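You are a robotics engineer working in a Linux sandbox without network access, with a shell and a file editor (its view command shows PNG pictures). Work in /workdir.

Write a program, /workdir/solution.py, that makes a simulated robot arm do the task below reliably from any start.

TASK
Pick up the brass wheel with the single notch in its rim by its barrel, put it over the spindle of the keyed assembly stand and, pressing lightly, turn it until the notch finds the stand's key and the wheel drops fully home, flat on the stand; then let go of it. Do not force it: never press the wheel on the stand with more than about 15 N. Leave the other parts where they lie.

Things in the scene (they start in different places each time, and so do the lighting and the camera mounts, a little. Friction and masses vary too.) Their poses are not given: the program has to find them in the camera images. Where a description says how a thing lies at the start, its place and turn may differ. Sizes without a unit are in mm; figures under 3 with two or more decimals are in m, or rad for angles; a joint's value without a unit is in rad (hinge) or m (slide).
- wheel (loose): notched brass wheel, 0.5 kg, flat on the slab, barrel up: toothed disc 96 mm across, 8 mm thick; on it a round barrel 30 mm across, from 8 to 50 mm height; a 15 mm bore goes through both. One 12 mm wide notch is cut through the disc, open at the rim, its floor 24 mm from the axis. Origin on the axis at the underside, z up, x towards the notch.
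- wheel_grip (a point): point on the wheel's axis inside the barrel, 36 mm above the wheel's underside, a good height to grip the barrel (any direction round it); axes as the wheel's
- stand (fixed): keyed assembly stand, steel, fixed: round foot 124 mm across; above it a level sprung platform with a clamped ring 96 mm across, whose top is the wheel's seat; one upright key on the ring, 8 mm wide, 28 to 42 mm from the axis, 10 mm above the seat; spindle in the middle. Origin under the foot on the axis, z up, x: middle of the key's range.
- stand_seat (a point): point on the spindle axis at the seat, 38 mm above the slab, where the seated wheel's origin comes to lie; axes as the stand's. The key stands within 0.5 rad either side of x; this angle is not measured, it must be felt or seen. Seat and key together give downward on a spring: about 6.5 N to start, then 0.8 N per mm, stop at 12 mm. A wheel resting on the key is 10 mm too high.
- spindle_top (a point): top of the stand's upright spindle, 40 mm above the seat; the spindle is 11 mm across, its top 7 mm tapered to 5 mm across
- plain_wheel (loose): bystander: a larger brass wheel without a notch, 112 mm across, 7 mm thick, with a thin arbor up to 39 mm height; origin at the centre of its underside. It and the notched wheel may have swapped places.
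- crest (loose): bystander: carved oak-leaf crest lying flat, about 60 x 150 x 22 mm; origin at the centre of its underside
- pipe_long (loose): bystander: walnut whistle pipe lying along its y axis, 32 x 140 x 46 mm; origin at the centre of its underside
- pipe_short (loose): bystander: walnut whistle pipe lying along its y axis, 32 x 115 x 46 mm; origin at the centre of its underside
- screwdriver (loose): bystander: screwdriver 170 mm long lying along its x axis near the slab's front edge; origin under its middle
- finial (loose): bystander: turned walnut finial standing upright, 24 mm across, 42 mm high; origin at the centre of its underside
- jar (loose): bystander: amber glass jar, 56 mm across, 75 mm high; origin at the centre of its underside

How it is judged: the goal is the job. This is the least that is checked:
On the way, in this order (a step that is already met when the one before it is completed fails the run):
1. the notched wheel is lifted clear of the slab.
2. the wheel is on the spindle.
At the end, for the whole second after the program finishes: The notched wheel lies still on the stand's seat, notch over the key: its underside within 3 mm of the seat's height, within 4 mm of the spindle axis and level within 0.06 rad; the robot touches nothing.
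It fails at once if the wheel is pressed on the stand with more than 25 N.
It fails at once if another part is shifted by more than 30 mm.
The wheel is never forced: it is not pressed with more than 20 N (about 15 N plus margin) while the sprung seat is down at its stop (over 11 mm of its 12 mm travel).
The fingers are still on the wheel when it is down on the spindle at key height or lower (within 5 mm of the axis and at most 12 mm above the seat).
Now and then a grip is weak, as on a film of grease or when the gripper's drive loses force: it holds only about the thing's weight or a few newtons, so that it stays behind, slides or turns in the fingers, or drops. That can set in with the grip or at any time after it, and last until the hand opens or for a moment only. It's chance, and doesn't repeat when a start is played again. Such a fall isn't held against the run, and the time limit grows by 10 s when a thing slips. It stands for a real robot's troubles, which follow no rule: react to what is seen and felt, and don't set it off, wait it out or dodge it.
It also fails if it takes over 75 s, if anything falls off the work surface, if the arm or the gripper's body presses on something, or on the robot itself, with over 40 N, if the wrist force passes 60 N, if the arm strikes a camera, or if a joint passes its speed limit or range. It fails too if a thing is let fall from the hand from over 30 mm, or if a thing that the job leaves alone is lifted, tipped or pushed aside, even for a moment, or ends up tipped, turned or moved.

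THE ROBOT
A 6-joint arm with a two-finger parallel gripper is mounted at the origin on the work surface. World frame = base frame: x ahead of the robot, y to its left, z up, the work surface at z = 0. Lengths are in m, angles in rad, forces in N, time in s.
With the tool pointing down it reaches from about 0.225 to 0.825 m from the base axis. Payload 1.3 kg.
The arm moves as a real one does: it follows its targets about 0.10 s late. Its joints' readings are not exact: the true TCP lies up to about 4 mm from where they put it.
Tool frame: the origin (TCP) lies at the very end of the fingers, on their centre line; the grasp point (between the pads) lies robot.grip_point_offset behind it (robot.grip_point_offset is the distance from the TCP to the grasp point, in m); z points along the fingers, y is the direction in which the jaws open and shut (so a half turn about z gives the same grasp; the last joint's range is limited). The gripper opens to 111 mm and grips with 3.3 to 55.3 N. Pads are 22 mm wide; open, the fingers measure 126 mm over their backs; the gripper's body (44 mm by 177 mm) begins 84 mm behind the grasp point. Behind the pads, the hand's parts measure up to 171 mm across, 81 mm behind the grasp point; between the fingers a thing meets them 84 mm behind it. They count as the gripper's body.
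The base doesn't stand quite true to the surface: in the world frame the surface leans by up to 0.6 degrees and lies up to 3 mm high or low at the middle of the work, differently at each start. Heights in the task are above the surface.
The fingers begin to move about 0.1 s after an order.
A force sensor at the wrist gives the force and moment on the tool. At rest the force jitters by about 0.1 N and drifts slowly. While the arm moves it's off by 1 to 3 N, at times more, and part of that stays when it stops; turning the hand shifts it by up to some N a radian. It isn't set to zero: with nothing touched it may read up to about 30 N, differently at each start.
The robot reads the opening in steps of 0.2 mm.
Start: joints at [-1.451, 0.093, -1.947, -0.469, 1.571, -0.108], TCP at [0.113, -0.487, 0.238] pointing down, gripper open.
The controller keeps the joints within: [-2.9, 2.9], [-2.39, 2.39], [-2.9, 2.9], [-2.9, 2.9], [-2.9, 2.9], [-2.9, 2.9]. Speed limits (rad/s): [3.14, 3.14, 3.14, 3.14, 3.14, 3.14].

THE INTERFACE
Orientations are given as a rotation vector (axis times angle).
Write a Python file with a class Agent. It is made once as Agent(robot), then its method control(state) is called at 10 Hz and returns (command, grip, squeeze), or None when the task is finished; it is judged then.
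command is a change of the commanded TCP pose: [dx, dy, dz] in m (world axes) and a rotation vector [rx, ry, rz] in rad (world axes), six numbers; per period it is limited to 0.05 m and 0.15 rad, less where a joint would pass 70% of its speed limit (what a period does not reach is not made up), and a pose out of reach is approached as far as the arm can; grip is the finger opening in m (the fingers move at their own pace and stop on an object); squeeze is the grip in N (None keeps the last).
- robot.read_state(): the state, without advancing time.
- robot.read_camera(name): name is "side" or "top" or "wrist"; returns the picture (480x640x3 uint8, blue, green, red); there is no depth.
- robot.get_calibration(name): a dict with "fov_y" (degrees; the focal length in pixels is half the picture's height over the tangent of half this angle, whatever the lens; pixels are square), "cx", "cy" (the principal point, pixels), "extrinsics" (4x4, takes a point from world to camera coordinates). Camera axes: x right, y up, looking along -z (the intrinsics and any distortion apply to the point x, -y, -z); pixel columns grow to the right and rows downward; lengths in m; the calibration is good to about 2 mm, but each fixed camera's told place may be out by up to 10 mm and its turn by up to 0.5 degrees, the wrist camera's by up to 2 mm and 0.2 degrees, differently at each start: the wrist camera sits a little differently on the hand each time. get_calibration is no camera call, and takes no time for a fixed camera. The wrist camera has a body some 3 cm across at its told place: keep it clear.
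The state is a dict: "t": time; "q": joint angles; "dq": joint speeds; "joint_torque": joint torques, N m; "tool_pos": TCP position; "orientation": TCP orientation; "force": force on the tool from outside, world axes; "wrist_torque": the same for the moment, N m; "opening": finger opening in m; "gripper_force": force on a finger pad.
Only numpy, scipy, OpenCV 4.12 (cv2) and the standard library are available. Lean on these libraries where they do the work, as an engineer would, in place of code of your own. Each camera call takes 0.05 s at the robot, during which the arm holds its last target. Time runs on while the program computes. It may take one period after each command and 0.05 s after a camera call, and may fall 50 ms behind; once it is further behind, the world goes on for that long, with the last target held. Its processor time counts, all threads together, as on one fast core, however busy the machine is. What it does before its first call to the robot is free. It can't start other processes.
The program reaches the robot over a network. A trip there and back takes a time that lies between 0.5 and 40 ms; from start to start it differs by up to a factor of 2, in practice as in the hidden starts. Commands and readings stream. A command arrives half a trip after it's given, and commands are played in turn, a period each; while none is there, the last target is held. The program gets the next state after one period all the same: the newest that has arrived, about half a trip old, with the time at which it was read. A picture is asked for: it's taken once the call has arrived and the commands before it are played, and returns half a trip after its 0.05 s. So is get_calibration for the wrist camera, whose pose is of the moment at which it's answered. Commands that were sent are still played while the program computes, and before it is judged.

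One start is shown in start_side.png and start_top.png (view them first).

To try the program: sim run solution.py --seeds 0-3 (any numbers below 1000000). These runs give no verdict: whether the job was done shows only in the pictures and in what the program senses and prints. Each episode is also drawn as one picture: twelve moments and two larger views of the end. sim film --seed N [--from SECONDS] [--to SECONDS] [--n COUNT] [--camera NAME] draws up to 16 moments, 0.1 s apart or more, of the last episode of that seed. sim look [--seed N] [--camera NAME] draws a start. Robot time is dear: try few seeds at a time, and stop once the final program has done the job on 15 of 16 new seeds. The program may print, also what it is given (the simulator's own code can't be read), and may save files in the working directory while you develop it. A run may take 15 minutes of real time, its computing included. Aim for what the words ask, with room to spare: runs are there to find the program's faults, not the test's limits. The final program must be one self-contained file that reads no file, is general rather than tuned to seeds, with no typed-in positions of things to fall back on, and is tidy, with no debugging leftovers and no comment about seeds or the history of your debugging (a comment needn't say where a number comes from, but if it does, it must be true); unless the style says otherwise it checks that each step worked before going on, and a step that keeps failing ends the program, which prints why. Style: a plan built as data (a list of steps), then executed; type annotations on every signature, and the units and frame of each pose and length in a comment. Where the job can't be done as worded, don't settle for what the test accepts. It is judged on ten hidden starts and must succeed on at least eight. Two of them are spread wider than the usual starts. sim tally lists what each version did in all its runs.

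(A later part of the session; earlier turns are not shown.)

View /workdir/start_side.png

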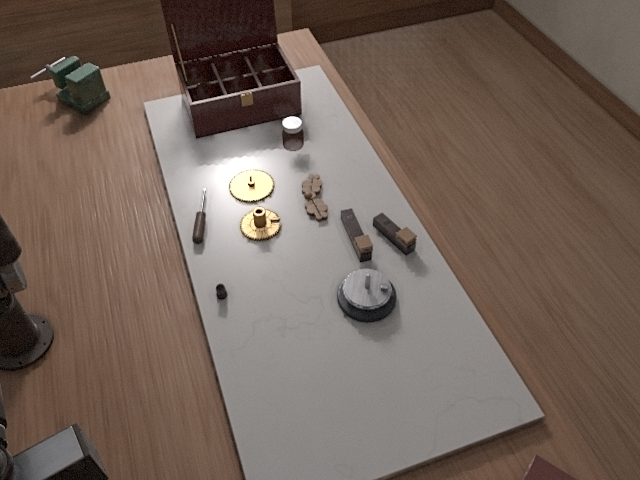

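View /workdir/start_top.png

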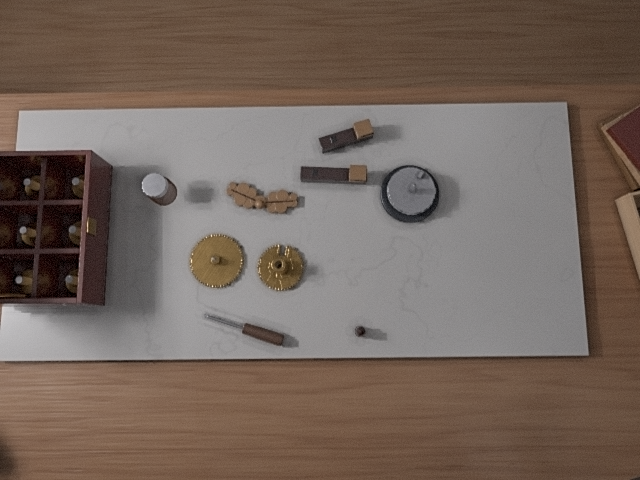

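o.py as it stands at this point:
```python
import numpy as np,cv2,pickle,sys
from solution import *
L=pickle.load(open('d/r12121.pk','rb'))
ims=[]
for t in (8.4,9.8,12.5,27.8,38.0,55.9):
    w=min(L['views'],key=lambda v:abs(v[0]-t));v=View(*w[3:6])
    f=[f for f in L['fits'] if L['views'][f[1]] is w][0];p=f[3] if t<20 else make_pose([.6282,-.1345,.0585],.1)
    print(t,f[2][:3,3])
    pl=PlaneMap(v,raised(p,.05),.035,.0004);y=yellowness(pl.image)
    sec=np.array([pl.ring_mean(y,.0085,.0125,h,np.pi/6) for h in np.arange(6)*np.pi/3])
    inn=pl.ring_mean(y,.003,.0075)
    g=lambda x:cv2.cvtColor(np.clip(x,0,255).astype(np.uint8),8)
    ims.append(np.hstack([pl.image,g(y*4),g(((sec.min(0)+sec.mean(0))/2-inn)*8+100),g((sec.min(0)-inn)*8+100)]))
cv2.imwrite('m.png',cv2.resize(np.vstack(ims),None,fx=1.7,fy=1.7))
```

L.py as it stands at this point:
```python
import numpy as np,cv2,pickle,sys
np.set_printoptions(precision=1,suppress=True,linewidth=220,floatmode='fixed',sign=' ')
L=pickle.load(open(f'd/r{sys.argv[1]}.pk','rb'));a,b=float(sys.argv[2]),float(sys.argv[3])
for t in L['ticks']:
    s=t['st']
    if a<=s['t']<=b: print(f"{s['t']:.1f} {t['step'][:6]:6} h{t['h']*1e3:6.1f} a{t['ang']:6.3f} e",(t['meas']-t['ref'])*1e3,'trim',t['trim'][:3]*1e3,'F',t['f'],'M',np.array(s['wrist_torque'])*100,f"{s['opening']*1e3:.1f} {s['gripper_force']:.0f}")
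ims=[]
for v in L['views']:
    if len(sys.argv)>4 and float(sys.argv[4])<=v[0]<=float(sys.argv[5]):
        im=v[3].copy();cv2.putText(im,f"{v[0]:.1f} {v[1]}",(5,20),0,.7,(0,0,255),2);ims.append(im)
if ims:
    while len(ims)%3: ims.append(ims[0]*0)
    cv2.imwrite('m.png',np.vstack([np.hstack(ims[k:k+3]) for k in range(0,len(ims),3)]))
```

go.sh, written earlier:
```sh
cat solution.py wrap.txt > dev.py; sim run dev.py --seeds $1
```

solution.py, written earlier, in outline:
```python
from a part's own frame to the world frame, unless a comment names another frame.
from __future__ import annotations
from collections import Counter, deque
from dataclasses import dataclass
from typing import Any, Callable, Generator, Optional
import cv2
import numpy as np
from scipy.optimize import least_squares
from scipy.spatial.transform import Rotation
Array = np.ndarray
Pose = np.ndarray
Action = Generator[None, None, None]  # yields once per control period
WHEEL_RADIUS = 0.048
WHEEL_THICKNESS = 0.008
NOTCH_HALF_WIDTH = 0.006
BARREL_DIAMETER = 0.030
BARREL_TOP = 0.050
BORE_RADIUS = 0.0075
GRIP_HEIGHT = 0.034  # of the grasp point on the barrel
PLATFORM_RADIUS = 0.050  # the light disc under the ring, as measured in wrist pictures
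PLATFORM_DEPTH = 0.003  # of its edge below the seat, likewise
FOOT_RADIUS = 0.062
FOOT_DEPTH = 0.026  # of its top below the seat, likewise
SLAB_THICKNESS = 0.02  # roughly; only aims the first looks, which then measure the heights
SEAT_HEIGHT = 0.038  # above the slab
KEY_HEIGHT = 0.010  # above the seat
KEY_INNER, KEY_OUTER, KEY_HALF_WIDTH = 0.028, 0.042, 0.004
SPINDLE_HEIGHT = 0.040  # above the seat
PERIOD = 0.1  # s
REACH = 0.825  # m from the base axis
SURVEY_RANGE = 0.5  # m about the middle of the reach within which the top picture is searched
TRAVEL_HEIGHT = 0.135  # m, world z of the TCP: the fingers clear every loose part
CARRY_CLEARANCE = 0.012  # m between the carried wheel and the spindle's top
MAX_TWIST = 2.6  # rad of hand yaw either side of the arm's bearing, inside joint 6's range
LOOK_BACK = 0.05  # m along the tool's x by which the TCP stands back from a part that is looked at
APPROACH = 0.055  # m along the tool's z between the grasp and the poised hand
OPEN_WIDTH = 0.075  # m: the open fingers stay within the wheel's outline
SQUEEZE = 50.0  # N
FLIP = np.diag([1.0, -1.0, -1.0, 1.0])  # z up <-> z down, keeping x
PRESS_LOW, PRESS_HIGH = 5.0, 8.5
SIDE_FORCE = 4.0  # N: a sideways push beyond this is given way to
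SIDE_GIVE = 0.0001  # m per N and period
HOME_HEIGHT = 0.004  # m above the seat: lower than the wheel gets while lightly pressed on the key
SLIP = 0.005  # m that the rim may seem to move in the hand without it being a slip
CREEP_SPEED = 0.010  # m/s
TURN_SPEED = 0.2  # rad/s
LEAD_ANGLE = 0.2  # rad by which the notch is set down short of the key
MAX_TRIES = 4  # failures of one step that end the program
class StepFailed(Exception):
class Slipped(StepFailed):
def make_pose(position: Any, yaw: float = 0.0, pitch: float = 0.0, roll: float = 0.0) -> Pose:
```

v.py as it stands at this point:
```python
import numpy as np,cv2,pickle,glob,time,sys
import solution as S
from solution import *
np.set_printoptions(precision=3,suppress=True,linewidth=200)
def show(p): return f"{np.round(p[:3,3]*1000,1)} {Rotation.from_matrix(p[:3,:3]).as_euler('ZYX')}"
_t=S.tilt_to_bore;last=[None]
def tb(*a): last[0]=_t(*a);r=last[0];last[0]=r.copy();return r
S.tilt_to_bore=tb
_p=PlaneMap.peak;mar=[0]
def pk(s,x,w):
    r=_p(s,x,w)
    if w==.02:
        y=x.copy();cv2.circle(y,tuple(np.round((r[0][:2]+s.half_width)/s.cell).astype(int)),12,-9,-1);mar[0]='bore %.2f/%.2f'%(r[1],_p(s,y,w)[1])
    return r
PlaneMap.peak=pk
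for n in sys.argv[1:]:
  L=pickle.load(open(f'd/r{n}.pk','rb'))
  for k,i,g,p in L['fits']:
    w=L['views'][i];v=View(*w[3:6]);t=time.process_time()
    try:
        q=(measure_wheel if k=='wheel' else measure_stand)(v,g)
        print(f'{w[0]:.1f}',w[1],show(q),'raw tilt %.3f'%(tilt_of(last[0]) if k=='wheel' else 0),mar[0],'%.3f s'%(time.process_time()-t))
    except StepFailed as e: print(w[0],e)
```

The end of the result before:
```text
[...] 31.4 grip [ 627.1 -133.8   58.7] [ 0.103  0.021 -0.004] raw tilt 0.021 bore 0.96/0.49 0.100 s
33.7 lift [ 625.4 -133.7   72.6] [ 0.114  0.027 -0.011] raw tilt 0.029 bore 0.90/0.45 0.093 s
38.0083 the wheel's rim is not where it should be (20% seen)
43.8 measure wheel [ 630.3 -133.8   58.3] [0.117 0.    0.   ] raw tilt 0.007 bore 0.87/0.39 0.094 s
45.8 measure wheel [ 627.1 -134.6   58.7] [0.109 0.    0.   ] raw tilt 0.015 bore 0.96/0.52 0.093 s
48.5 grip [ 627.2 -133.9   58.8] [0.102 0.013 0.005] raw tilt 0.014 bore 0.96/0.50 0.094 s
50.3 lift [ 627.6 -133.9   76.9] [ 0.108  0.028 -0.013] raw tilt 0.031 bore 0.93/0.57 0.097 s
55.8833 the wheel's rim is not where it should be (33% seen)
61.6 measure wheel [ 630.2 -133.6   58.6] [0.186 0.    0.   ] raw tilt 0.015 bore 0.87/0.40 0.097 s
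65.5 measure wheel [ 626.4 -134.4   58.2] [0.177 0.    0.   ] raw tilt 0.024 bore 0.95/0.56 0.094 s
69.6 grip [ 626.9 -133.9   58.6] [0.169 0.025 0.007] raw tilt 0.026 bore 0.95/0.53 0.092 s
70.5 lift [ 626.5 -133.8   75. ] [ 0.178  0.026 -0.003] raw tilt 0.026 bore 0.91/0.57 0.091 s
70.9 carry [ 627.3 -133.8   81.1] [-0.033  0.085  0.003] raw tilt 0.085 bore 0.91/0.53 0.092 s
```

```bash
cd /workdir; sh go.sh 2-5
```

```text
seed 2: ran (50.54 s, 1.69 s of it while the program computed)
  peaks (forces smoothed over 0.04 s; joint_speed as a share of its limit): {'wrist_N': 7.63, 'joint_speed': 0.43}
  printed:
     3.9 stand [ 538.1 -177.7   56.8] [-0.227  0.     0.   ]
     4.6 stand [ 538.  -177.7   57. ] [-0.227  0.     0.   ]
     7.1 measure wheel wheel [619.5 238.2  21.4] [2.039 0.    0.   ] tool [  42.    -3.7 -113.7] [ 2.466 -0.003 -0.001]
     10.3 measure wheel wheel [623.3 235.7  22. ] [2.046 0.    0.   ] tool [ -3.9  -2.1 -77.3] [0.005 0.001 0.001]
     13.0 grip wheel [623.9 235.4  22.1] [ 2.038 -0.    -0.   ] tool [ -0.2  -0.5 -22.2] [-0.007 -0.001 -0.   ]
     14.8 lift wheel [624.  235.4  39.9] [2.033 0.    0.   ] tool [ -0.2  -0.7 -22.2] [-0.013 -0.001 -0.   ]
    18.3 s, carry: the wheel's rim is not where it should be (26% seen)
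     25.6 measure wheel wheel [ 539.4 -178.    63.3] [-0.446 -0.13   0.046] tool [ 52.7  -1.5 -78.5] [-0.033 -0.13   0.045]
     26.5 measure wheel wheel [ 539.4 -177.7   62.9] [-0.443 -0.13   0.045] tool [ -1.6   0.9 -77.8] [ 0.006  0.003 -0.002]
    29.3 s, grip: the wheel's rim is not where it should be (27% seen)
     32.1 measure wheel wheel [ 539.1 -178.8   63.2] [-0.446 -0.129  0.046] tool [ 52.   -2.8 -78.4] [-0.006 -0.133  0.042]
     33.3 measure wheel wheel [ 539.3 -177.8   62.5] [-0.442 -0.13   0.045] tool [ -1.1   0.8 -77.8] [ 0.005  0.001 -0.001]
    36.0 s, grip: the wheel's rim is not where it should be (28% seen)
     38.9 measure wheel wheel [ 540.2 -176.8   63.1] [-0.449 -0.134  0.059] tool [ 52.   -0.3 -78.4] [-0.007 -0.137  0.054]
     39.9 measure wheel wheel [ 539.9 -177.8   63.2] [-0.442 -0.138  0.049] tool [  0.1  -1.  -76.6] [ 0.008 -0.004 -0.01 ]
    42.6 s, grip: the wheel's rim is not where it should be (27% seen)
     45.4 measure wheel wheel [ 539.  -179.6   62.8] [-0.45  -0.129  0.046] tool [ 51.7  -1.9 -78.8] [-0.009 -0.133  0.048]
     46.4 measure wheel wheel [ 539.8 -177.7   62.9] [-0.442 -0.138  0.049] tool [  0.7   2.2 -76.1] [ 0.009 -0.01   0.003]
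    49.1 s, grip: the wheel's rim is not where it should be (24% seen)
    Giving up: 'grip' failed 4 times.
    log 45372 max Fz 0
seed 3: ran (28.15 s, 0.65 s of it while the program computed)
  peaks (forces smoothed over 0.04 s; joint_speed as a share of its limit): {'wrist_N': 9.33, 'joint_speed': 0.43}
  printed:
     3.6 stand [ 528.4 -221.9   55.4] [-0.349  0.     0.   ]
     4.4 stand [ 528.7 -222.1   55.8] [-0.34  0.    0.  ]
     5.9 measure wheel wheel [549.7 -19.1  15.9] [2.331 0.    0.   ] tool [  46.9    5.1 -121.3] [ 2.88  -0.004  0.003]
     9.4 measure wheel wheel [551.  -21.   17.1] [2.328 0.    0.   ] tool [ -1.6   0.  -76.7] [-0.002  0.     0.001]
     12.2 grip wheel [551.2 -21.1  17.5] [2.339 0.    0.   ] tool [  0.   -0.4 -22. ] [0.013 0.001 0.001]
     13.2 lift wheel [551.9 -20.2  37.6] [ 2.316  0.002 -0.002] tool [  0.4  -0.3 -21.6] [-0.014  0.001  0.001]
     17.1 carry wheel [ 529.7 -221.6  110.6] [-0.535  0.    -0.002] tool [  0.4  -0.2 -21.8] [-0.013  0.001  0.001]
     26.8 check wheel [ 529.5 -220.9   54.2] [-0.34  0.    0.  ] tool [  0.5   6.1 -78.6] [-0.024  0.001  0.004]
    26.8 s: the wheel is home.
    log 1042 max Fz 8.7
seed 4: ran (58.99 s, 2.01 s of it while the program computed)
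  peaks (forces smoothed over 0.04 s; joint_speed as a share of its limit): {'wrist_N': 16.04, 'joint_speed': 0.44}
  printed:
     4.2 stand [ 519.8 -234.    60.7] [-0.227  0.     0.   ]
     4.9 stand [ 520.2 -234.6   61.1] [-0.227  0.     0.   ]
     7.1 measure wheel wheel [423.3 115.2  19.6] [2.451 0.    0.   ] tool [  54.9   -0.5 -116.4] [ 2.879 -0.003  0.   ]
     10.6 measure wheel wheel [424.5 113.6  21. ] [2.455 0.    0.   ] tool [ -0.8   1.2 -76.9] [ 0.003 -0.001  0.002]
     13.4 grip wheel [424.5 113.3  22. ] [ 2.456 -0.     0.   ] tool [  0.1   0.1 -21.4] [ 0.002 -0.     0.   ]
     14.3 lift wheel [425.3 114.2  41.5] [ 2.415  0.001 -0.002] tool [  0.3   0.1 -21.1] [-0.041 -0.     0.   ]
    18.3 s, carry: the wheel's rim is not where it should be (30% seen)
     25.1 measure wheel wheel [ 521.  -231.3   60.5] [-0.261  0.     0.   ] tool [ 50.5   1.2 -84.7] [ 0.139 -0.002  0.001]
     26.1 measure wheel wheel [ 519.6 -232.2   59.8] [-0.26  0.    0.  ] tool [ -1.2  -1.  -77.3] [-0.001 -0.002  0.   ]
     28.8 grip wheel [ 519.5 -232.3   61.1] [-0.262 -0.     0.   ] tool [  0.1   0.4 -20.9] [-0.001 -0.     0.   ]
    30.4 s, lift: the wheel's rim is not where it should be (25% seen)
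     34.7 measure wheel wheel [ 520.  -232.2   60.3] [-0.262  0.     0.   ] tool [ 53.3   1.  -85.4] [ 0.003 -0.    -0.004]
     35.6 measure wheel wheel [ 519.1 -231.9   59.3] [-0.263  0.     0.   ] tool [ -1.2   0.2 -77.9] [-0.001 -0.002  0.001]
     38.4 grip wheel [ 519.  -232.2   60.6] [-0.259  0.    -0.   ] tool [  0.3   0.2 -20.7] [ 0.005 -0.     0.   ]
    39.9 s, lift: the wheel's rim is not where it should be (24% seen)
     43.9 measure wheel wheel [ 519.5 -232.2   60.5] [-0.253  0.     0.   ] tool [ 53.4   1.9 -85.2] [ 0.018 -0.001 -0.   ]
     44.9 measure wheel wheel [ 518.6 -232.    59.9] [-0.263  0.     0.   ] tool [ -1.6  -1.  -77.6] [-0.01  -0.    -0.002]
     47.6 grip wheel [ 518.3 -232.5   60.8] [-0.257  0.    -0.   ] tool [  0.1   0.2 -21.3] [ 0.006 -0.     0.002]
    48.7 s, lift: the wheel's rim is not where it should be (24% seen)
     52.9 measure wheel wheel [ 518.6 -233.    60.9] [-0.256  0.     0.   ] tool [ 52.    0.3 -85.2] [ 0.011  0.001 -0.005]
     53.8 measure wheel wheel [ 518.2 -232.4   59.9] [-0.256  0.     0.   ] tool [ -1.    0.7 -78. ] [-0.001 -0.001  0.001]
     56.6 grip wheel [ 518.2 -232.4   60.8] [-0.259  0.    -0.   ] tool [  0.2   0.4 -21.2] [-0.002 -0.     0.   ]
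    57.6 s, lift: the wheel's rim is not where it should be (24% seen)
    Giving up: 'lift' failed 4 times.
    log 13689 max Fz 0
seed 5: ran (25.93 s, 0.72 s of it while the program computed)
  peaks (forces smoothed over 0.04 s; joint_speed as a share of its limit): {'wrist_N': 17.81, 'joint_speed': 0.51}
  printed:
     3.9 stand [ 650.7 -179.9   55.9] [-0.628  0.     0.   ]
     4.9 stand [ 650.  -180.3   56. ] [-0.628  0.     0.   ]
     6.2 measure wheel wheel [564.4 -21.   16.9] [-1.996  0.     0.   ] tool [  52.4    3.  -118.8] [-1.167  0.003 -0.003]
     7.9 measure wheel wheel [564.2 -20.4  18. ] [-1.995  0.     0.   ] tool [ -1.3  -1.3 -76. ] [0.006 0.001 0.001]
     10.7 grip wheel [563.7 -20.8  18.9] [-1.986 -0.     0.   ] tool [  0.5  -0.4 -21.4] [0.008 0.001 0.   ]
     11.6 lift wheel [564.5 -20.9  38.3] [-1.988  0.001  0.002] tool [  0.5  -0.4 -21.6] [0.007 0.001 0.   ]
     13.7 carry wheel [ 648.8 -184.4  115.5] [-0.829 -0.009  0.001] tool [  0.5  -0.3 -21.5] [0.013 0.001 0.   ]
     24.5 check wheel [ 651.9 -181.    55.2] [-0.609  0.     0.   ] tool [ -2.3   9.1 -77.1] [0.004 0.005 0.002]
    24.5 s: the wheel is home.
    log 45622 max Fz 10.4
seed 2 drawn, picture: /workdir/pics/film_8_2.png
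seed 3 drawn, picture: /workdir/pics/film_8_3.png
seed 4 drawn, picture: /workdir/pics/film_8_4.png
seed 5 drawn, picture: /workdir/pics/film_8_5.png
4 run
```

```bash
cd /workdir; cat > o.py <<'E'
import numpy as np,cv2,pickle,sys
from solution import *
ims=[]
for n,t in [a.split(':') for a in sys.argv[1:]]:
    L=pickle.load(open(f'd/r{n}.pk','rb'));t=float(t)
    w=min(L['views'],key=lambda v:abs(v[0]-t));v=View(*w[3:6])
    f=[f for f in L['fits'] if L['views'][f[1]] is w][0];p=f[2]
    c=v.project(p,np.zeros(3));a=np.linspace(0,6.28,60)
    for src in (v.image,cv2.cvtColor((brassiness(v.image)*255).astype(np.uint8),8),cv2.cvtColor(np.clip(yellowness(v.image)*4,0,255).astype(np.uint8),8)):
        im=cv2.resize(src,None,fx=2,fy=2,interpolation=cv2.INTER_CUBIC)
        for r,z in ((.048,0),(.048,.008),(.015,.05),(.0075,.05)):
            for u in v.project(p,np.c_[r*np.cos(a),r*np.sin(a),a*0+z]): cv2.circle(im,tuple(np.round(u*2+.5).astype(int)),1,(255,0,0) if z==0 else (0,0,255),-1)
        ims.append(cv2.getRectSubPix(im,(560,560),(float(c[0]*2),float(c[1]*2))))
cv2.imwrite('m.png',np.vstack([np.hstack(ims[k:k+3]) for k in range(0,len(ims),3)]))
E
python3 o.py 45372:18.2 45372:29.2 13689:18.2
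```

View /workdir/m.png

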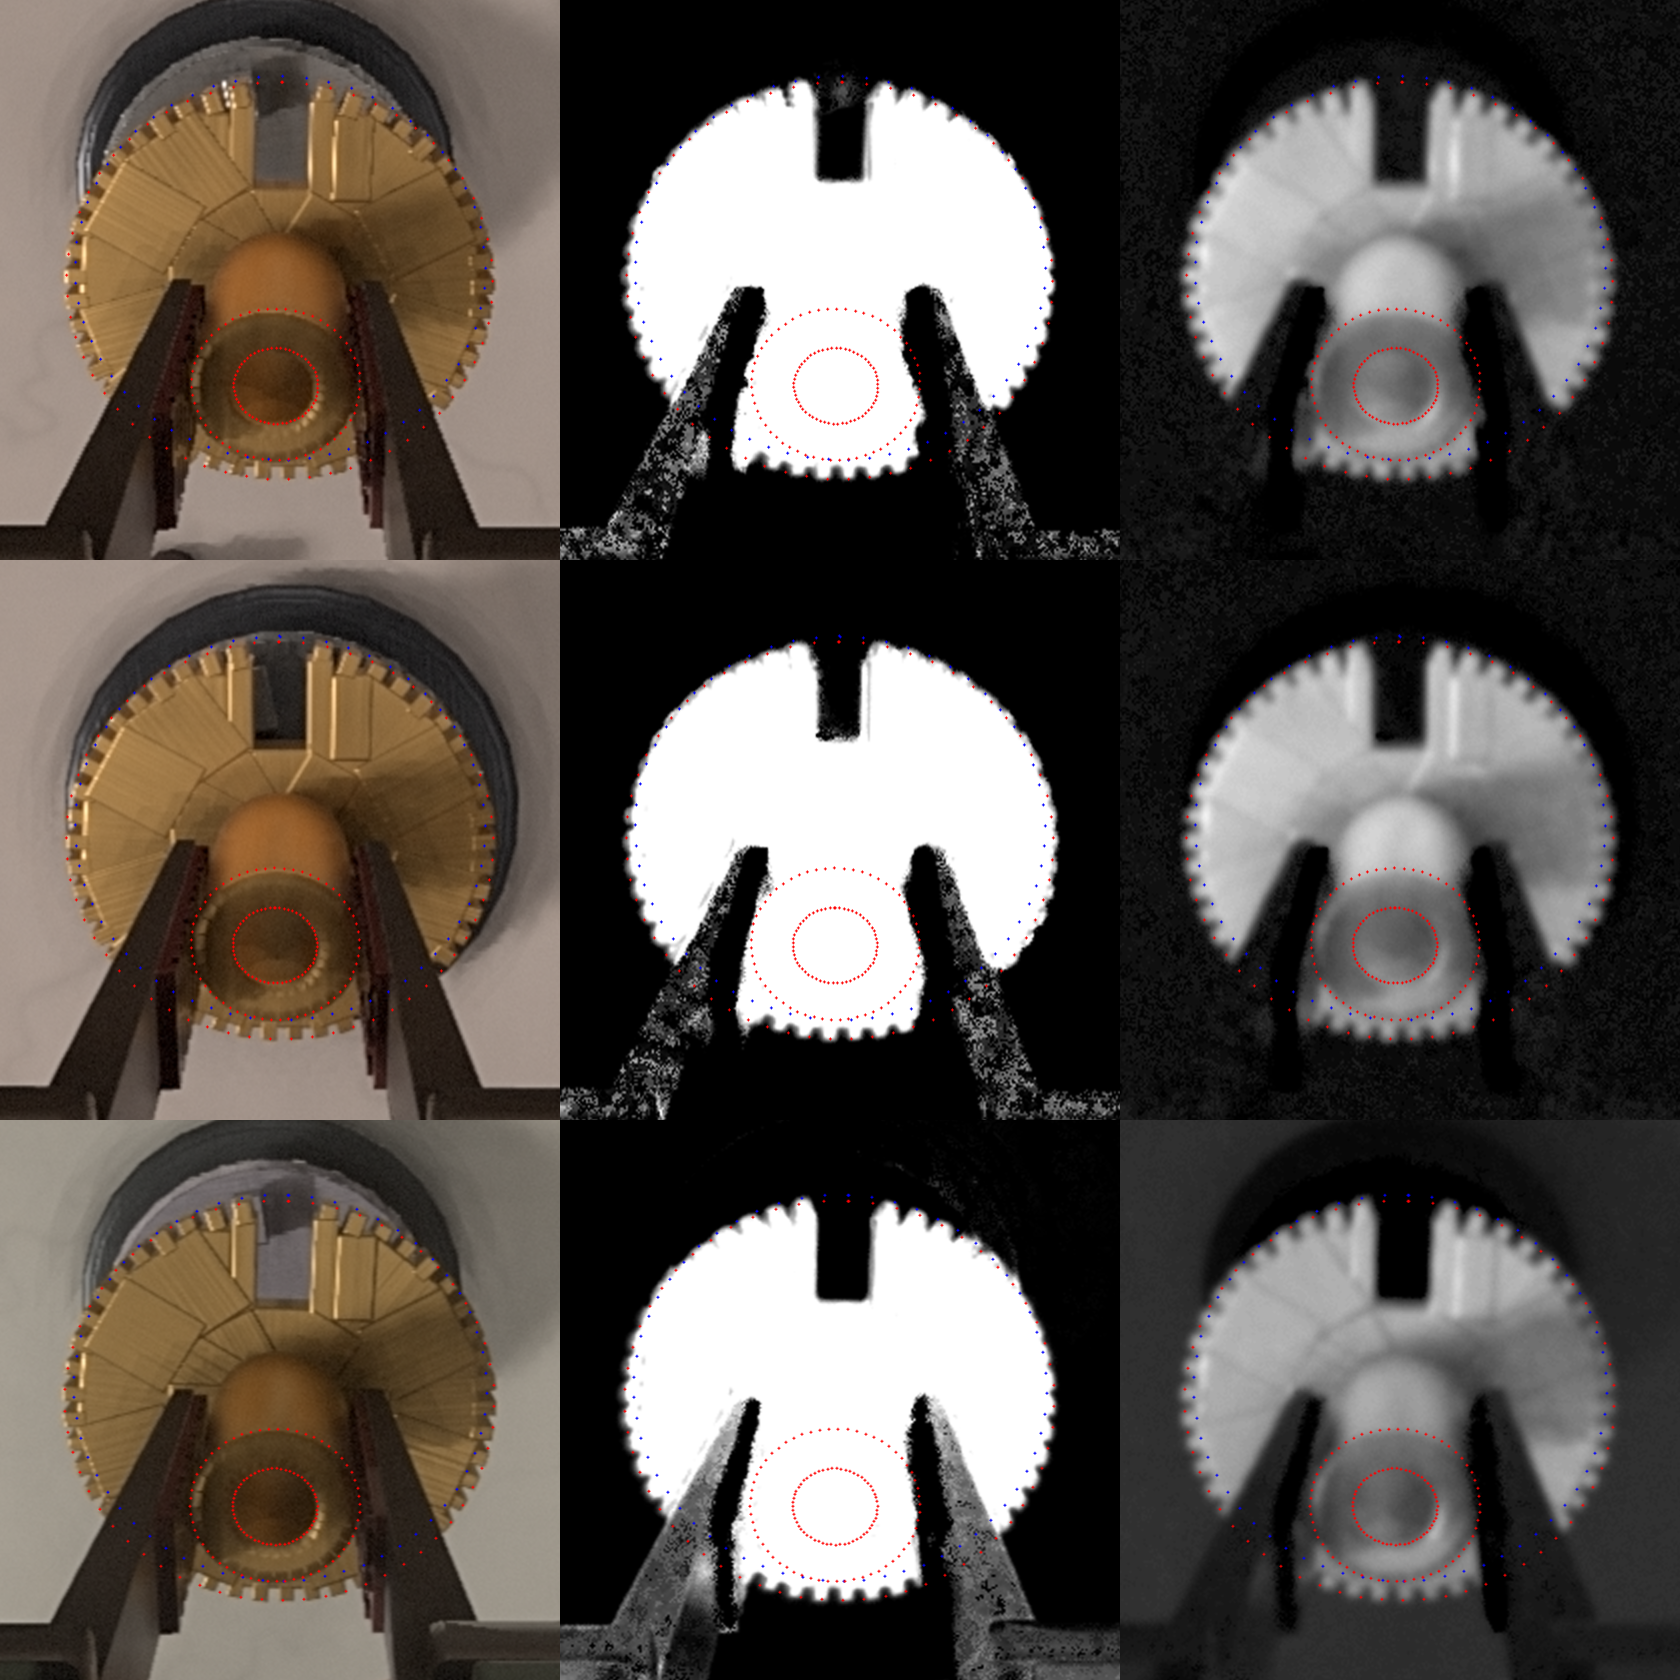

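```bash
cd /workdir; python3 - <<'E'
s=open('v.py').read()
s=s.replace("except StepFailed as e: print(w[0],e)","except StepFailed as e: print(w[0],e,mar[0])")
open('v.py','w').write(s)
E
python3 v.py 45372 13689 1042 45622 | cut -c1-130
```

```text
3.9 measure stand [ 538.1 -177.7   56.8] [-0.227  0.     0.   ] raw tilt 0.000 0 0.079 s
4.6 measure stand [ 538.  -177.7   57. ] [-0.227  0.     0.   ] raw tilt 0.000 0 0.037 s
7.1 measure wheel [619.5 238.2  21.4] [2.039 0.    0.   ] raw tilt 0.007 bore 0.95/0.49 0.102 s
10.3 measure wheel [623.3 235.7  22. ] [2.046 0.    0.   ] raw tilt 0.015 bore 0.80/0.39 0.097 s
13.0 grip [623.9 235.4  22.1] [ 2.038 -0.    -0.   ] raw tilt 0.020 bore 0.74/0.48 0.097 s
14.8 lift [624.  235.4  39.9] [2.033 0.    0.   ] raw tilt 0.028 bore 0.72/0.49 0.095 s
18.3417 the wheel's rim is not where it should be (26% seen) bore 0.41/0.40
25.6 measure wheel [ 539.4 -178.    63.3] [-0.446 -0.13   0.046] raw tilt 0.137 bore 0.94/0.54 0.099 s
26.5 measure wheel [ 539.4 -177.7   62.9] [-0.443 -0.13   0.045] raw tilt 0.137 bore 0.90/0.49 0.103 s
29.3 the wheel's rim is not where it should be (27% seen) bore 0.42/0.37
32.1 measure wheel [ 539.1 -178.8   63.2] [-0.446 -0.129  0.046] raw tilt 0.137 bore 0.94/0.52 0.096 s
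33.3 measure wheel [ 539.3 -177.8   62.5] [-0.442 -0.13   0.045] raw tilt 0.137 bore 0.90/0.47 0.098 s
36.05 the wheel's rim is not where it should be (28% seen) bore 0.41/0.34
38.9 measure wheel [ 540.2 -176.8   63.1] [-0.449 -0.134  0.059] raw tilt 0.146 bore 0.94/0.55 0.094 s
39.9 measure wheel [ 539.9 -177.8   63.2] [-0.442 -0.138  0.049] raw tilt 0.147 bore 0.90/0.52 0.106 s
42.5917 the wheel's rim is not where it should be (27% seen) bore 0.39/0.36
45.4 measure wheel [ 539.  -179.6   62.8] [-0.45  -0.129  0.046] raw tilt 0.137 bore 0.95/0.54 0.094 s
46.4 measure wheel [ 539.8 -177.7   62.9] [-0.442 -0.138  0.049] raw tilt 0.147 bore 0.89/0.52 0.103 s
49.125 the wheel's rim is not where it should be (24% seen) bore 0.39/0.36
4.2 measure stand [ 519.8 -234.    60.7] [-0.227  0.     0.   ] raw tilt 0.000 bore 0.39/0.36 0.077 s
4.9 measure stand [ 520.2 -234.6   61.1] [-0.227  0.     0.   ] raw tilt 0.000 bore 0.39/0.36 0.040 s
7.1 measure wheel [423.3 115.2  19.6] [2.451 0.    0.   ] raw tilt 0.007 bore 0.91/0.43 0.106 s
10.6 measure wheel [424.5 113.6  21. ] [2.455 0.    0.   ] raw tilt 0.028 bore 0.75/0.41 0.093 s
13.4 grip [424.5 113.3  22. ] [ 2.456 -0.     0.   ] raw tilt 0.015 bore 0.54/0.25 0.091 s
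14.3 lift [425.3 114.2  41.5] [ 2.415  0.001 -0.002] raw tilt 0.017 bore 0.54/0.26 0.088 s
18.2583 the wheel's rim is not where it should be (30% seen) bore 0.48/0.43
25.1 measure wheel [ 521.  -231.3   60.5] [-0.261  0.     0.   ] raw tilt 0.007 bore 0.93/0.47 0.092 s
26.1 measure wheel [ 519.6 -232.2   59.8] [-0.26  0.    0.  ] raw tilt 0.007 bore 0.88/0.39 0.092 s
28.8 grip [ 519.5 -232.3   61.1] [-0.262 -0.     0.   ] raw tilt 0.007 bore 0.51/0.37 0.091 s
30.45 the wheel's rim is not where it should be (25% seen) bore 0.41/0.37
34.7 measure wheel [ 520.  -232.2   60.3] [-0.262  0.     0.   ] raw tilt 0.015 bore 0.93/0.49 0.086 s
35.6 measure wheel [ 519.1 -231.9   59.3] [-0.263  0.     0.   ] raw tilt 0.007 bore 0.88/0.35 0.087 s
38.4 grip [ 519.  -232.2   60.6] [-0.259  0.    -0.   ] raw tilt 0.007 bore 0.51/0.36 0.087 s
39.8667 the wheel's rim is not where it should be (24% seen) bore 0.39/0.36
43.9 measure wheel [ 519.5 -232.2   60.5] [-0.253  0.     0.   ] raw tilt 0.015 bore 0.93/0.47 0.091 s
44.9 measure wheel [ 518.6 -232.    59.9] [-0.263  0.     0.   ] raw tilt 0.007 bore 0.88/0.32 0.095 s
47.6 grip [ 518.3 -232.5   60.8] [-0.257  0.    -0.   ] raw tilt 0.007 bore 0.49/0.36 0.094 s
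48.6667 the wheel's rim is not where it should be (24% seen) bore 0.41/0.37
52.9 measure wheel [ 518.6 -233.    60.9] [-0.256  0.     0.   ] raw tilt 0.015 bore 0.92/0.45 0.088 s
53.8 measure wheel [ 518.2 -232.4   59.9] [-0.256  0.     0.   ] raw tilt 0.007 bore 0.87/0.35 0.091 s
56.6 grip [ 518.2 -232.4   60.8] [-0.259  0.    -0.   ] raw tilt 0.007 bore 0.49/0.35 0.086 s
57.5667 the wheel's rim is not where it should be (24% seen) bore 0.40/0.37
3.6 measure stand [ 528.4 -221.9   55.4] [-0.349  0.     0.   ] raw tilt 0.000 bore 0.40/0.37 0.039 s
4.4 measure stand [ 528.7 -222.1   55.8] [-0.34  0.    0.  ] raw tilt 0.000 bore 0.40/0.37 0.036 s
5.9 measure wheel [549.7 -19.1  15.9] [2.331 0.    0.   ] raw tilt 0.015 bore 0.94/0.45 0.093 s
9.4 measure wheel [551.  -21.   17.1] [2.328 0.    0.   ] raw tilt 0.034 bore 0.79/0.38 0.095 s
12.2 grip [551.2 -21.1  17.5] [2.339 0.    0.   ] raw tilt 0.036 bore 0.67/0.34 0.097 s
13.2 lift [551.9 -20.2  37.6] [ 2.316  0.002 -0.002] raw tilt 0.030 bore 0.64/0.34 0.094 s
17.1 carry [ 529.7 -221.6  110.6] [-0.535  0.    -0.002] raw tilt 0.021 bore 0.57/0.40 0.094 s
26.8 check [ 529.5 -220.9   54.2] [-0.34  0.    0.  ] raw tilt 0.007 bore 0.95/0.41 0.095 s
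3.9 measure stand [ 650.7 -179.9   55.9] [-0.628  0.     0.   ] raw tilt 0.000 bore 0.95/0.41 0.050 s
4.9 measure stand [ 650.  -180.3   56. ] [-0.628  0.     0.   ] raw tilt 0.000 bore 0.95/0.41 0.039 s
6.2 measure wheel [564.4 -21.   16.9] [-1.996  0.     0.   ] raw tilt 0.007 bore 0.93/0.53 0.099 s
7.9 measure wheel [564.2 -20.4  18. ] [-1.995  0.     0.   ] raw tilt 0.015 bore 0.90/0.43 0.095 s
10.7 grip [563.7 -20.8  18.9] [-1.986 -0.     0.   ] raw tilt 0.007 bore 0.97/0.52 0.094 s
11.6 lift [564.5 -20.9  38.3] [-1.988  0.001  0.002] raw tilt 0.006 bore 0.96/0.52 0.093 s
13.7 carry [ 648.8 -184.4  115.5] [-0.829 -0.009  0.001] raw tilt 0.015 bore 0.45/0.40 0.096 s
24.5 check [ 651.9 -181.    55.2] [-0.609  0.     0.   ] raw tilt 0.007 bore 0.94/0.51 0.096 s
```

```bash
cd /workdir; python3 L.py 45622 15 24.5 | awk 'NR%3==0 || NR>45'; python3 L.py 13689 0 0 13 14.5
```

View /workdir/m.png

```text
15.3 carry  h  52.9 a-0.199 e [ 0.5  1.5  0.9  0.5  0.7  3.6] trim [ 0.2  1.5 -0.8] F [-2.5 -0.4 -5.1] M [-46.5  -4.0  -9.2] 29.5 50
15.6 carry  h  52.8 a-0.202 e [-0.3 -1.0  0.8 -1.8 -0.9  0.1] trim [ 0.2  1.5 -1.2] F [-2.4 -0.8 -5.1] M [-54.2  -2.7  -9.8] 29.5 50
15.9 thread h  52.9 a-0.202 e [-0.2 -0.9  2.9 -1.6 -1.3  0.7] trim [ 0.3  2.0 -1.6] F [ 0.0  0.1  0.1] M [-50.3  -2.9  -9.2] 29.5 50
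16.2 thread h  52.5 a-0.202 e [-0.1 -1.0  5.5 -1.6 -4.3  2.0] trim [ 0.3  2.4 -2.9] F [-0.2 -0.1 -0.1] M [-52.3  -0.8  -9.1] 29.5 50
16.5 thread h  44.6 a-0.201 e [-0.8 -0.7  0.6 -1.4  2.5 -1.5] trim [ 0.4  2.9 -3.2] F [ 0.3  0.2 -0.1] M [-50.8  -4.2 -10.6] 29.5 50
16.8 thread h  42.5 a-0.200 e [ 0.1  0.4  1.5  0.5  0.6 -0.3] trim [ 0.4  3.0 -2.9] F [-0.3  0.1  0.5] M [-50.1  -3.1  -9.2] 29.5 50
17.1 thread h  39.4 a-0.199 e [ 0.1  0.5  1.4  0.7  0.6 -0.5] trim [ 0.5  2.8 -2.5] F [ 0.0  0.0  0.2] M [-51.8  -3.4  -8.4] 29.5 50
17.4 thread h  36.5 a-0.199 e [ 0.0  0.6  1.5  1.0  0.9 -0.3] trim [ 0.4  2.5 -2.3] F [-0.2  0.1  0.3] M [-52.0  -3.3  -8.7] 29.5 50
17.7 thread h  33.7 a-0.199 e [ 0.1  0.6  1.7  0.9  0.5 -0.0] trim [ 0.4  2.3 -2.2] F [-0.2  0.1 -0.1] M [-51.6  -2.7  -8.8] 29.5 50
18.0 thread h  30.8 a-0.199 e [ 0.1  0.5  1.8  0.9  0.3 -0.0] trim [ 0.3  2.0 -2.1] F [-0.0  0.1 -0.2] M [-52.2  -3.8  -9.2] 29.5 50
18.3 thread h  27.8 a-0.199 e [ 0.1  0.4  1.8  0.6  0.5  0.3] trim [ 0.3  1.8 -2.0] F [-0.1  0.3 -0.0] M [-49.0  -4.0  -9.3] 29.5 50
18.6 thread h  24.9 a-0.201 e [-0.1 -0.5  1.9 -1.0  0.2  0.1] trim [ 0.3  2.0 -1.9] F [ 0.2  0.2  0.0] M [-50.5  -2.9  -9.7] 29.5 50
18.9 thread h  21.9 a-0.201 e [-0.2 -0.6  1.9 -1.0  0.1 -0.1] trim [ 0.4  2.3 -1.9] F [-0.1  0.1  0.1] M [-51.7  -3.7  -8.5] 29.5 50
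19.2 thread h  19.0 a-0.201 e [-0.2 -0.6  2.0 -1.0  0.0 -0.1] trim [ 0.5  2.5 -1.9] F [-0.3  0.1  0.1] M [-51.2  -2.6  -8.7] 29.5 50
19.5 thread h  16.0 a-0.201 e [-0.2 -0.6  2.0 -1.0 -0.0 -0.1] trim [ 0.6  2.8 -1.9] F [ 0.0  0.2  0.1] M [-52.3  -4.2  -9.8] 29.5 50
19.6 thread h  15.0 a-0.201 e [-0.2 -0.6  2.0 -1.0  0.0 -0.1] trim [ 0.6  2.9 -1.9] F [ 0.2  0.1  0.2] M [-51.5  -4.9  -9.6] 29.5 50
19.7 turn h h  14.0 a-0.201 e [-0.2 -0.6  2.0 -1.0 -0.0 -0.1] trim [ 0.6  3.0 -1.9] F [ 0.1  0.3 -0.0] M [-51.6  -3.9  -9.7] 29.5 50
19.8 turn h h  13.0 a-0.201 e [-0.1 -0.4  2.0 -0.6 -0.3 -0.5] trim [ 0.6  3.0 -1.9] F [ 0.1  0.2  0.0] M [-52.6  -2.9 -10.3] 29.5 50
19.9 turn h h  12.0 a-0.200 e [ 0.1  0.4  2.0  0.5 -0.0 -0.2] trim [ 0.6  3.0 -1.8] F [-0.1  0.2  0.3] M [-50.6  -2.9  -9.0] 29.5 50
20.0 turn h h  11.0 a-0.199 e [ 0.1  0.5  2.0  0.7 -0.1 -0.3] trim [ 0.6  2.9 -1.8] F [-0.0  0.0  0.1] M [-51.7  -2.8  -8.7] 29.5 50
20.1 turn h h  10.3 a-0.199 e [ 0.3  0.4  2.3  0.7 -0.9 -0.0] trim [ 0.6  2.9 -1.9] F [-0.5  0.1  0.8] M [-52.3  -0.7  -9.3] 29.5 50
20.2 turn h h  10.1 a-0.199 e [ 0.8  0.2  3.1  0.7 -2.7  0.9] trim [ 0.4  2.8 -2.0] F [-0.3  0.2  1.9] M [-52.3  -1.3  -9.2] 29.5 50
20.3 turn h h   9.9 a-0.199 e [ 1.3  0.0  3.9  0.7 -4.4  1.7] trim [ 0.2  2.8 -2.3] F [-0.8  0.3  3.8] M [-52.0   4.7  -9.5] 29.5 50
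20.4 turn h h   9.6 a-0.199 e [  1.3   0.0   3.6 -19.0  -5.2   1.6] trim [ 0.0  2.8 -2.7] F [-3.4  1.3  7.6] M [-36.8  49.4  -8.3] 29.5 50
20.5 turn h h   8.6 a-0.197 e [  1.3  -0.0   2.5 -36.7  -5.1   1.4] trim [-0.1  2.8 -3.1] F [-3.0  1.5  8.7] M [-40.6  39.3  -9.9] 29.5 50
20.6 turn h h   7.6 a-0.191 e [  1.2  -0.1   1.3 -51.4  -4.8   0.4] trim [-0.3  2.8 -3.3] F [-1.9  1.0  9.2] M [-47.3  17.1 -10.4] 29.5 50
20.7 turn h h   6.9 a-0.170 e [  1.0  -0.7   0.5 -49.5  -5.4  -2.2] trim [-0.5  3.0 -3.5] F [-1.2  0.2  8.8] M [-56.0  -5.5  -8.9] 29.5 50
20.8 turn h h   6.6 a-0.142 e [  0.5  -1.1   0.1 -42.3  -5.9  -4.8] trim [-0.5  3.1 -3.5] F [-1.1  0.1  8.8] M [-62.5  -3.2 -10.5] 29.5 50
20.9 turn h h   6.4 a-0.120 e [  0.3  -1.3  -0.3 -39.9  -3.7  -3.2] trim [-0.6  3.3 -3.5] F [-0.0 -0.5  9.4] M [-80.6 -23.5 -10.8] 29.5 50
21.0 turn h h   6.3 a-0.102 e [ -0.1  -1.5  -0.9 -42.1   0.4   1.6] trim [-0.6  3.5 -3.5] F [ 0.2 -0.4  9.7] M [-72.2 -35.2  -9.2] 29.5 50
21.1 turn h h   6.0 a-0.083 e [ -0.5  -1.6  -1.5 -43.0   2.1   1.4] trim [-0.5  3.8 -3.4] F [ 0.3 -0.4 10.0] M [-78.4 -37.8  -9.4] 29.5 50
21.2 turn h h   5.8 a-0.063 e [ -0.8  -1.7  -2.3 -43.3   3.2   1.4] trim [-0.4  4.0 -3.2] F [ 0.8 -0.8 10.2] M [-78.2 -47.4  -9.1] 29.5 50
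21.3 turn h h   5.5 a-0.042 e [ -1.2  -1.6  -3.1 -42.3   3.9  -0.7] trim [-0.2  4.3 -2.9] F [ 0.7 -0.6 10.4] M [-82.7 -47.1  -8.1] 29.5 50
21.4 turn h h   5.3 a-0.022 e [ -1.5  -1.5  -3.9 -42.1   5.1  -1.6] trim [ 0.1  4.5 -2.5] F [ 0.8 -0.5 10.4] M [-83.7 -46.3  -8.5] 29.5 50
21.5 turn h h   5.2 a-0.002 e [ -1.7  -1.4  -4.5 -41.6   5.9  -3.0] trim [ 0.3  4.7 -1.9] F [ 0.8 -1.5  9.9] M [-95.9 -51.2  -7.2] 29.5 50
21.6 turn h h   1.2 a 0.024 e [ -3.7   1.5  -7.4 -15.8  14.0  -2.9] trim [ 0.8  4.6 -0.7] F [12.4 -5.0 -5.7] M [-171.0 -300.9    2.6] 29.5 50
21.7 turn h h   2.7 a 0.041 e [-3.8  1.7 -5.0  1.5 12.5 -3.7] trim [ 1.1  4.4  0.3] F [ 6.5 -3.7  1.1] M [-134.7 -161.1    0.6] 29.5 50
21.8 turn h h   2.5 a 0.045 e [-4.3  1.9 -4.2  4.7 12.9 -3.5] trim [ 1.7  4.2  1.2] F [ 7.7 -4.2 -0.9] M [-138.7 -182.7    1.1] 29.5 50
21.9 turn h h   2.5 a 0.045 e [-4.7  2.1 -3.2  5.4 13.0 -3.0] trim [ 2.3  3.9  2.0] F [ 7.7 -4.0 -0.9] M [-133.8 -180.1    0.5] 29.5 50
22.0 turn h h   2.5 a 0.045 e [-5.0  2.2 -2.1  5.4 13.0 -3.1] trim [ 2.9  3.6  2.6] F [ 6.7 -3.8 -0.8] M [-127.3 -157.0    0.9] 29.5 50
22.1 turn h h   2.5 a 0.045 e [-5.1  2.3 -1.1  4.9 12.6 -3.6] trim [ 3.6  3.3  3.1] F [ 5.0 -3.3 -0.9] M [-119.4 -121.3    0.7] 29.5 50
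22.2 turn h h   2.4 a 0.044 e [-4.9  2.4 -0.2  4.1 12.1 -3.6] trim [ 4.3  3.0  3.4] F [ 1.9 -2.1  0.7] M [-95.0 -51.9   0.2] 29.5 50
22.3 turn h h   1.1 a 0.040 e [-3.9  3.0 -0.5  0.1 12.4 -1.5] trim [ 4.9  2.5  3.8] F [-0.9 -0.2  0.4] M [-56.5   7.1   0.2] 29.5 50
22.4 turn h h   2.2 a 0.038 e [-1.2  1.3  1.6 -2.1  3.9 -0.7] trim [ 5.1  2.3  3.9] F [-3.2 -0.0  2.8] M [-47.1  67.1  -3.5] 29.5 50
22.5 turn h h   1.7 a 0.040 e [-0.8  0.9  2.1 -0.2  3.3 -2.9] trim [ 5.2  2.2  3.8] F [-7.5  0.6  1.4] M [-42.4 138.3   0.1] 29.5 50
22.6 turn h h   1.0 a 0.041 e [-0.4  0.8  2.4  0.6  3.6 -3.0] trim [ 5.4  2.1  3.8] F [-8.6  0.7  1.8] M [-33.0 160.2  -0.3] 29.5 50
22.7 turn h h   0.7 a 0.041 e [ 0.6  0.6  3.1  0.7  3.3 -2.5] trim [ 5.5  1.9  3.6] F [-12.7   2.4   4.5] M [ -3.0 231.2  -0.6] 29.5 50
22.8 releas h   0.6 a 0.041 e [ 1.6  0.3  2.0  0.7  2.6 -2.1] trim [ 5.6  1.8  3.3] F [-16.6   3.6   6.7] M [ 25.9 305.1  -0.6] 29.5 50
22.9 releas h   0.5 a 0.041 e [ 1.6  0.3  1.9  1.0  0.5 -1.7] trim [ 5.5  1.7  2.9] F [-17.6   3.6   7.7] M [ 31.0 322.5  -1.9] 29.5 50
23.0 releas h   6.1 a 0.040 e [  7.6  -0.5   7.4   0.2 -21.5  11.9] trim [ 4.3  1.8  1.8] F [-3.3  0.5  5.0] M [-47.0  22.6  -1.3] 37.1 0
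23.1 releas h   4.0 a 0.045 e [  8.6   3.2   5.4   4.8 -18.8  16.6] trim [ 3.0  1.3  1.0] F [ 0.5 -0.4  3.1] M [-57.4  -3.5  -0.9] 52.0 0
23.2 releas h   4.9 a 0.050 e [  8.5   5.2   6.2   9.9 -18.9   9.9] trim [ 1.8  0.6  0.0] F [-0.0 -0.7  6.4] M [-59.6  -7.7  -0.6] 67.7 0
23.3 releas h  -0.0 a 0.050 e [ 3.5  6.0  1.4  9.6 -4.0  3.2] trim [ 1.2 -0.3 -0.2] F [-1.7  0.1  4.0] M [-54.1   4.3   0.3] 74.0 0
23.4 releas h  -0.2 a 0.041 e [ 1.4  0.0  1.2  0.9 -4.0  1.1] trim [ 1.0 -0.3 -0.3] F [-0.5 -0.9  5.3] M [-56.8  -0.7  -0.3] 74.9 0
23.5 releas h  -0.4 a 0.034 e [-0.1 -4.4  1.0 -5.5 -3.9 -0.6] trim [ 1.0  0.3 -0.5] F [-0.2 -0.2  5.2] M [-56.5  -1.6  -0.5] 74.9 0
23.6 releas h  -0.6 a 0.031 e [-0.9 -6.3 -3.3 -8.6 -3.2 -0.6] trim [ 1.2  1.3 -0.6] F [-0.7 -0.4  4.7] M [-55.8  -0.9  -0.8] 74.9 0
23.7 releas h  -0.3 a 0.030 e [ -0.8  -6.0 -13.4  -7.9  -3.3  -1.3] trim [ 1.2  1.3 -0.6] F [-0.5 -0.7  5.1] M [-57.7  -3.0  -0.7] 74.9 0
23.8 releas h  -1.7 a 0.034 e [ -2.7  -1.2 -28.3  -1.7   8.1  -5.9] trim [ 1.2  1.3 -0.6] F [-0.8 -0.2  3.3] M [-55.8  -2.4  -0.9] 74.9 0
23.9 releas h   5.6 a 0.038 e [ -3.1   4.6 -34.3   4.9  13.5  -3.6] trim [ 1.2  1.3 -0.6] F [-1.2  0.2  4.2] M [-55.5   0.4   0.3] 74.9 0
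24.0 releas h  21.5 a 0.042 e [ -0.1   8.1 -28.8  11.1   7.0  -1.0] trim [ 1.2  1.3 -0.6] F [-1.1 -0.2  5.5] M [-55.9  -1.3   0.4] 74.9 0
24.1 releas h  37.5 a 0.040 e [  0.9   5.1 -16.9   9.8  -1.5  -6.7] trim [ 1.2  1.3 -0.6] F [-0.4 -1.0  5.4] M [-62.9   0.8  -0.3] 74.9 0
24.2 check  h  48.9 a 0.037 e [ 1.7  4.4 -5.5  6.5 -2.5  2.1] trim [ 1.2  1.3 -0.6] F [-0.6 -0.6  5.7] M [-55.3  -1.5  -0.9] 74.9 0
24.3 check  h  54.5 a 0.035 e [ 1.8  3.2  0.1  4.0 -3.2  5.1] trim [ 0.9  0.9 -0.6] F [-0.4 -0.5  5.5] M [-57.8  -1.1  -1.5] 74.9 0
24.4 check  h  54.7 a 0.032 e [ 0.8  1.3  0.3  1.4 -1.3  2.9] trim [ 0.8  0.7 -0.7] F [-0.6 -0.4  5.0] M [-55.1  -1.8  -0.6] 74.9 0
24.5 check  h  54.8 a 0.028 e [-0.3 -1.0  0.1 -1.5 -0.2 -0.2] trim [ 0.8  0.7 -0.7] F [-0.2 -0.3  4.6] M [-56.6  -0.6  -0.2] 74.9 0
0.0 survey h 228.5 a-1.347 e [ 0.0  0.0  0.0  0.0  0.0  0.0] trim [ 0.0  0.0  0.0] F [-7.2 -0.6 -2.2] M [-3.6 19.5  7.3] 111.2 0
```

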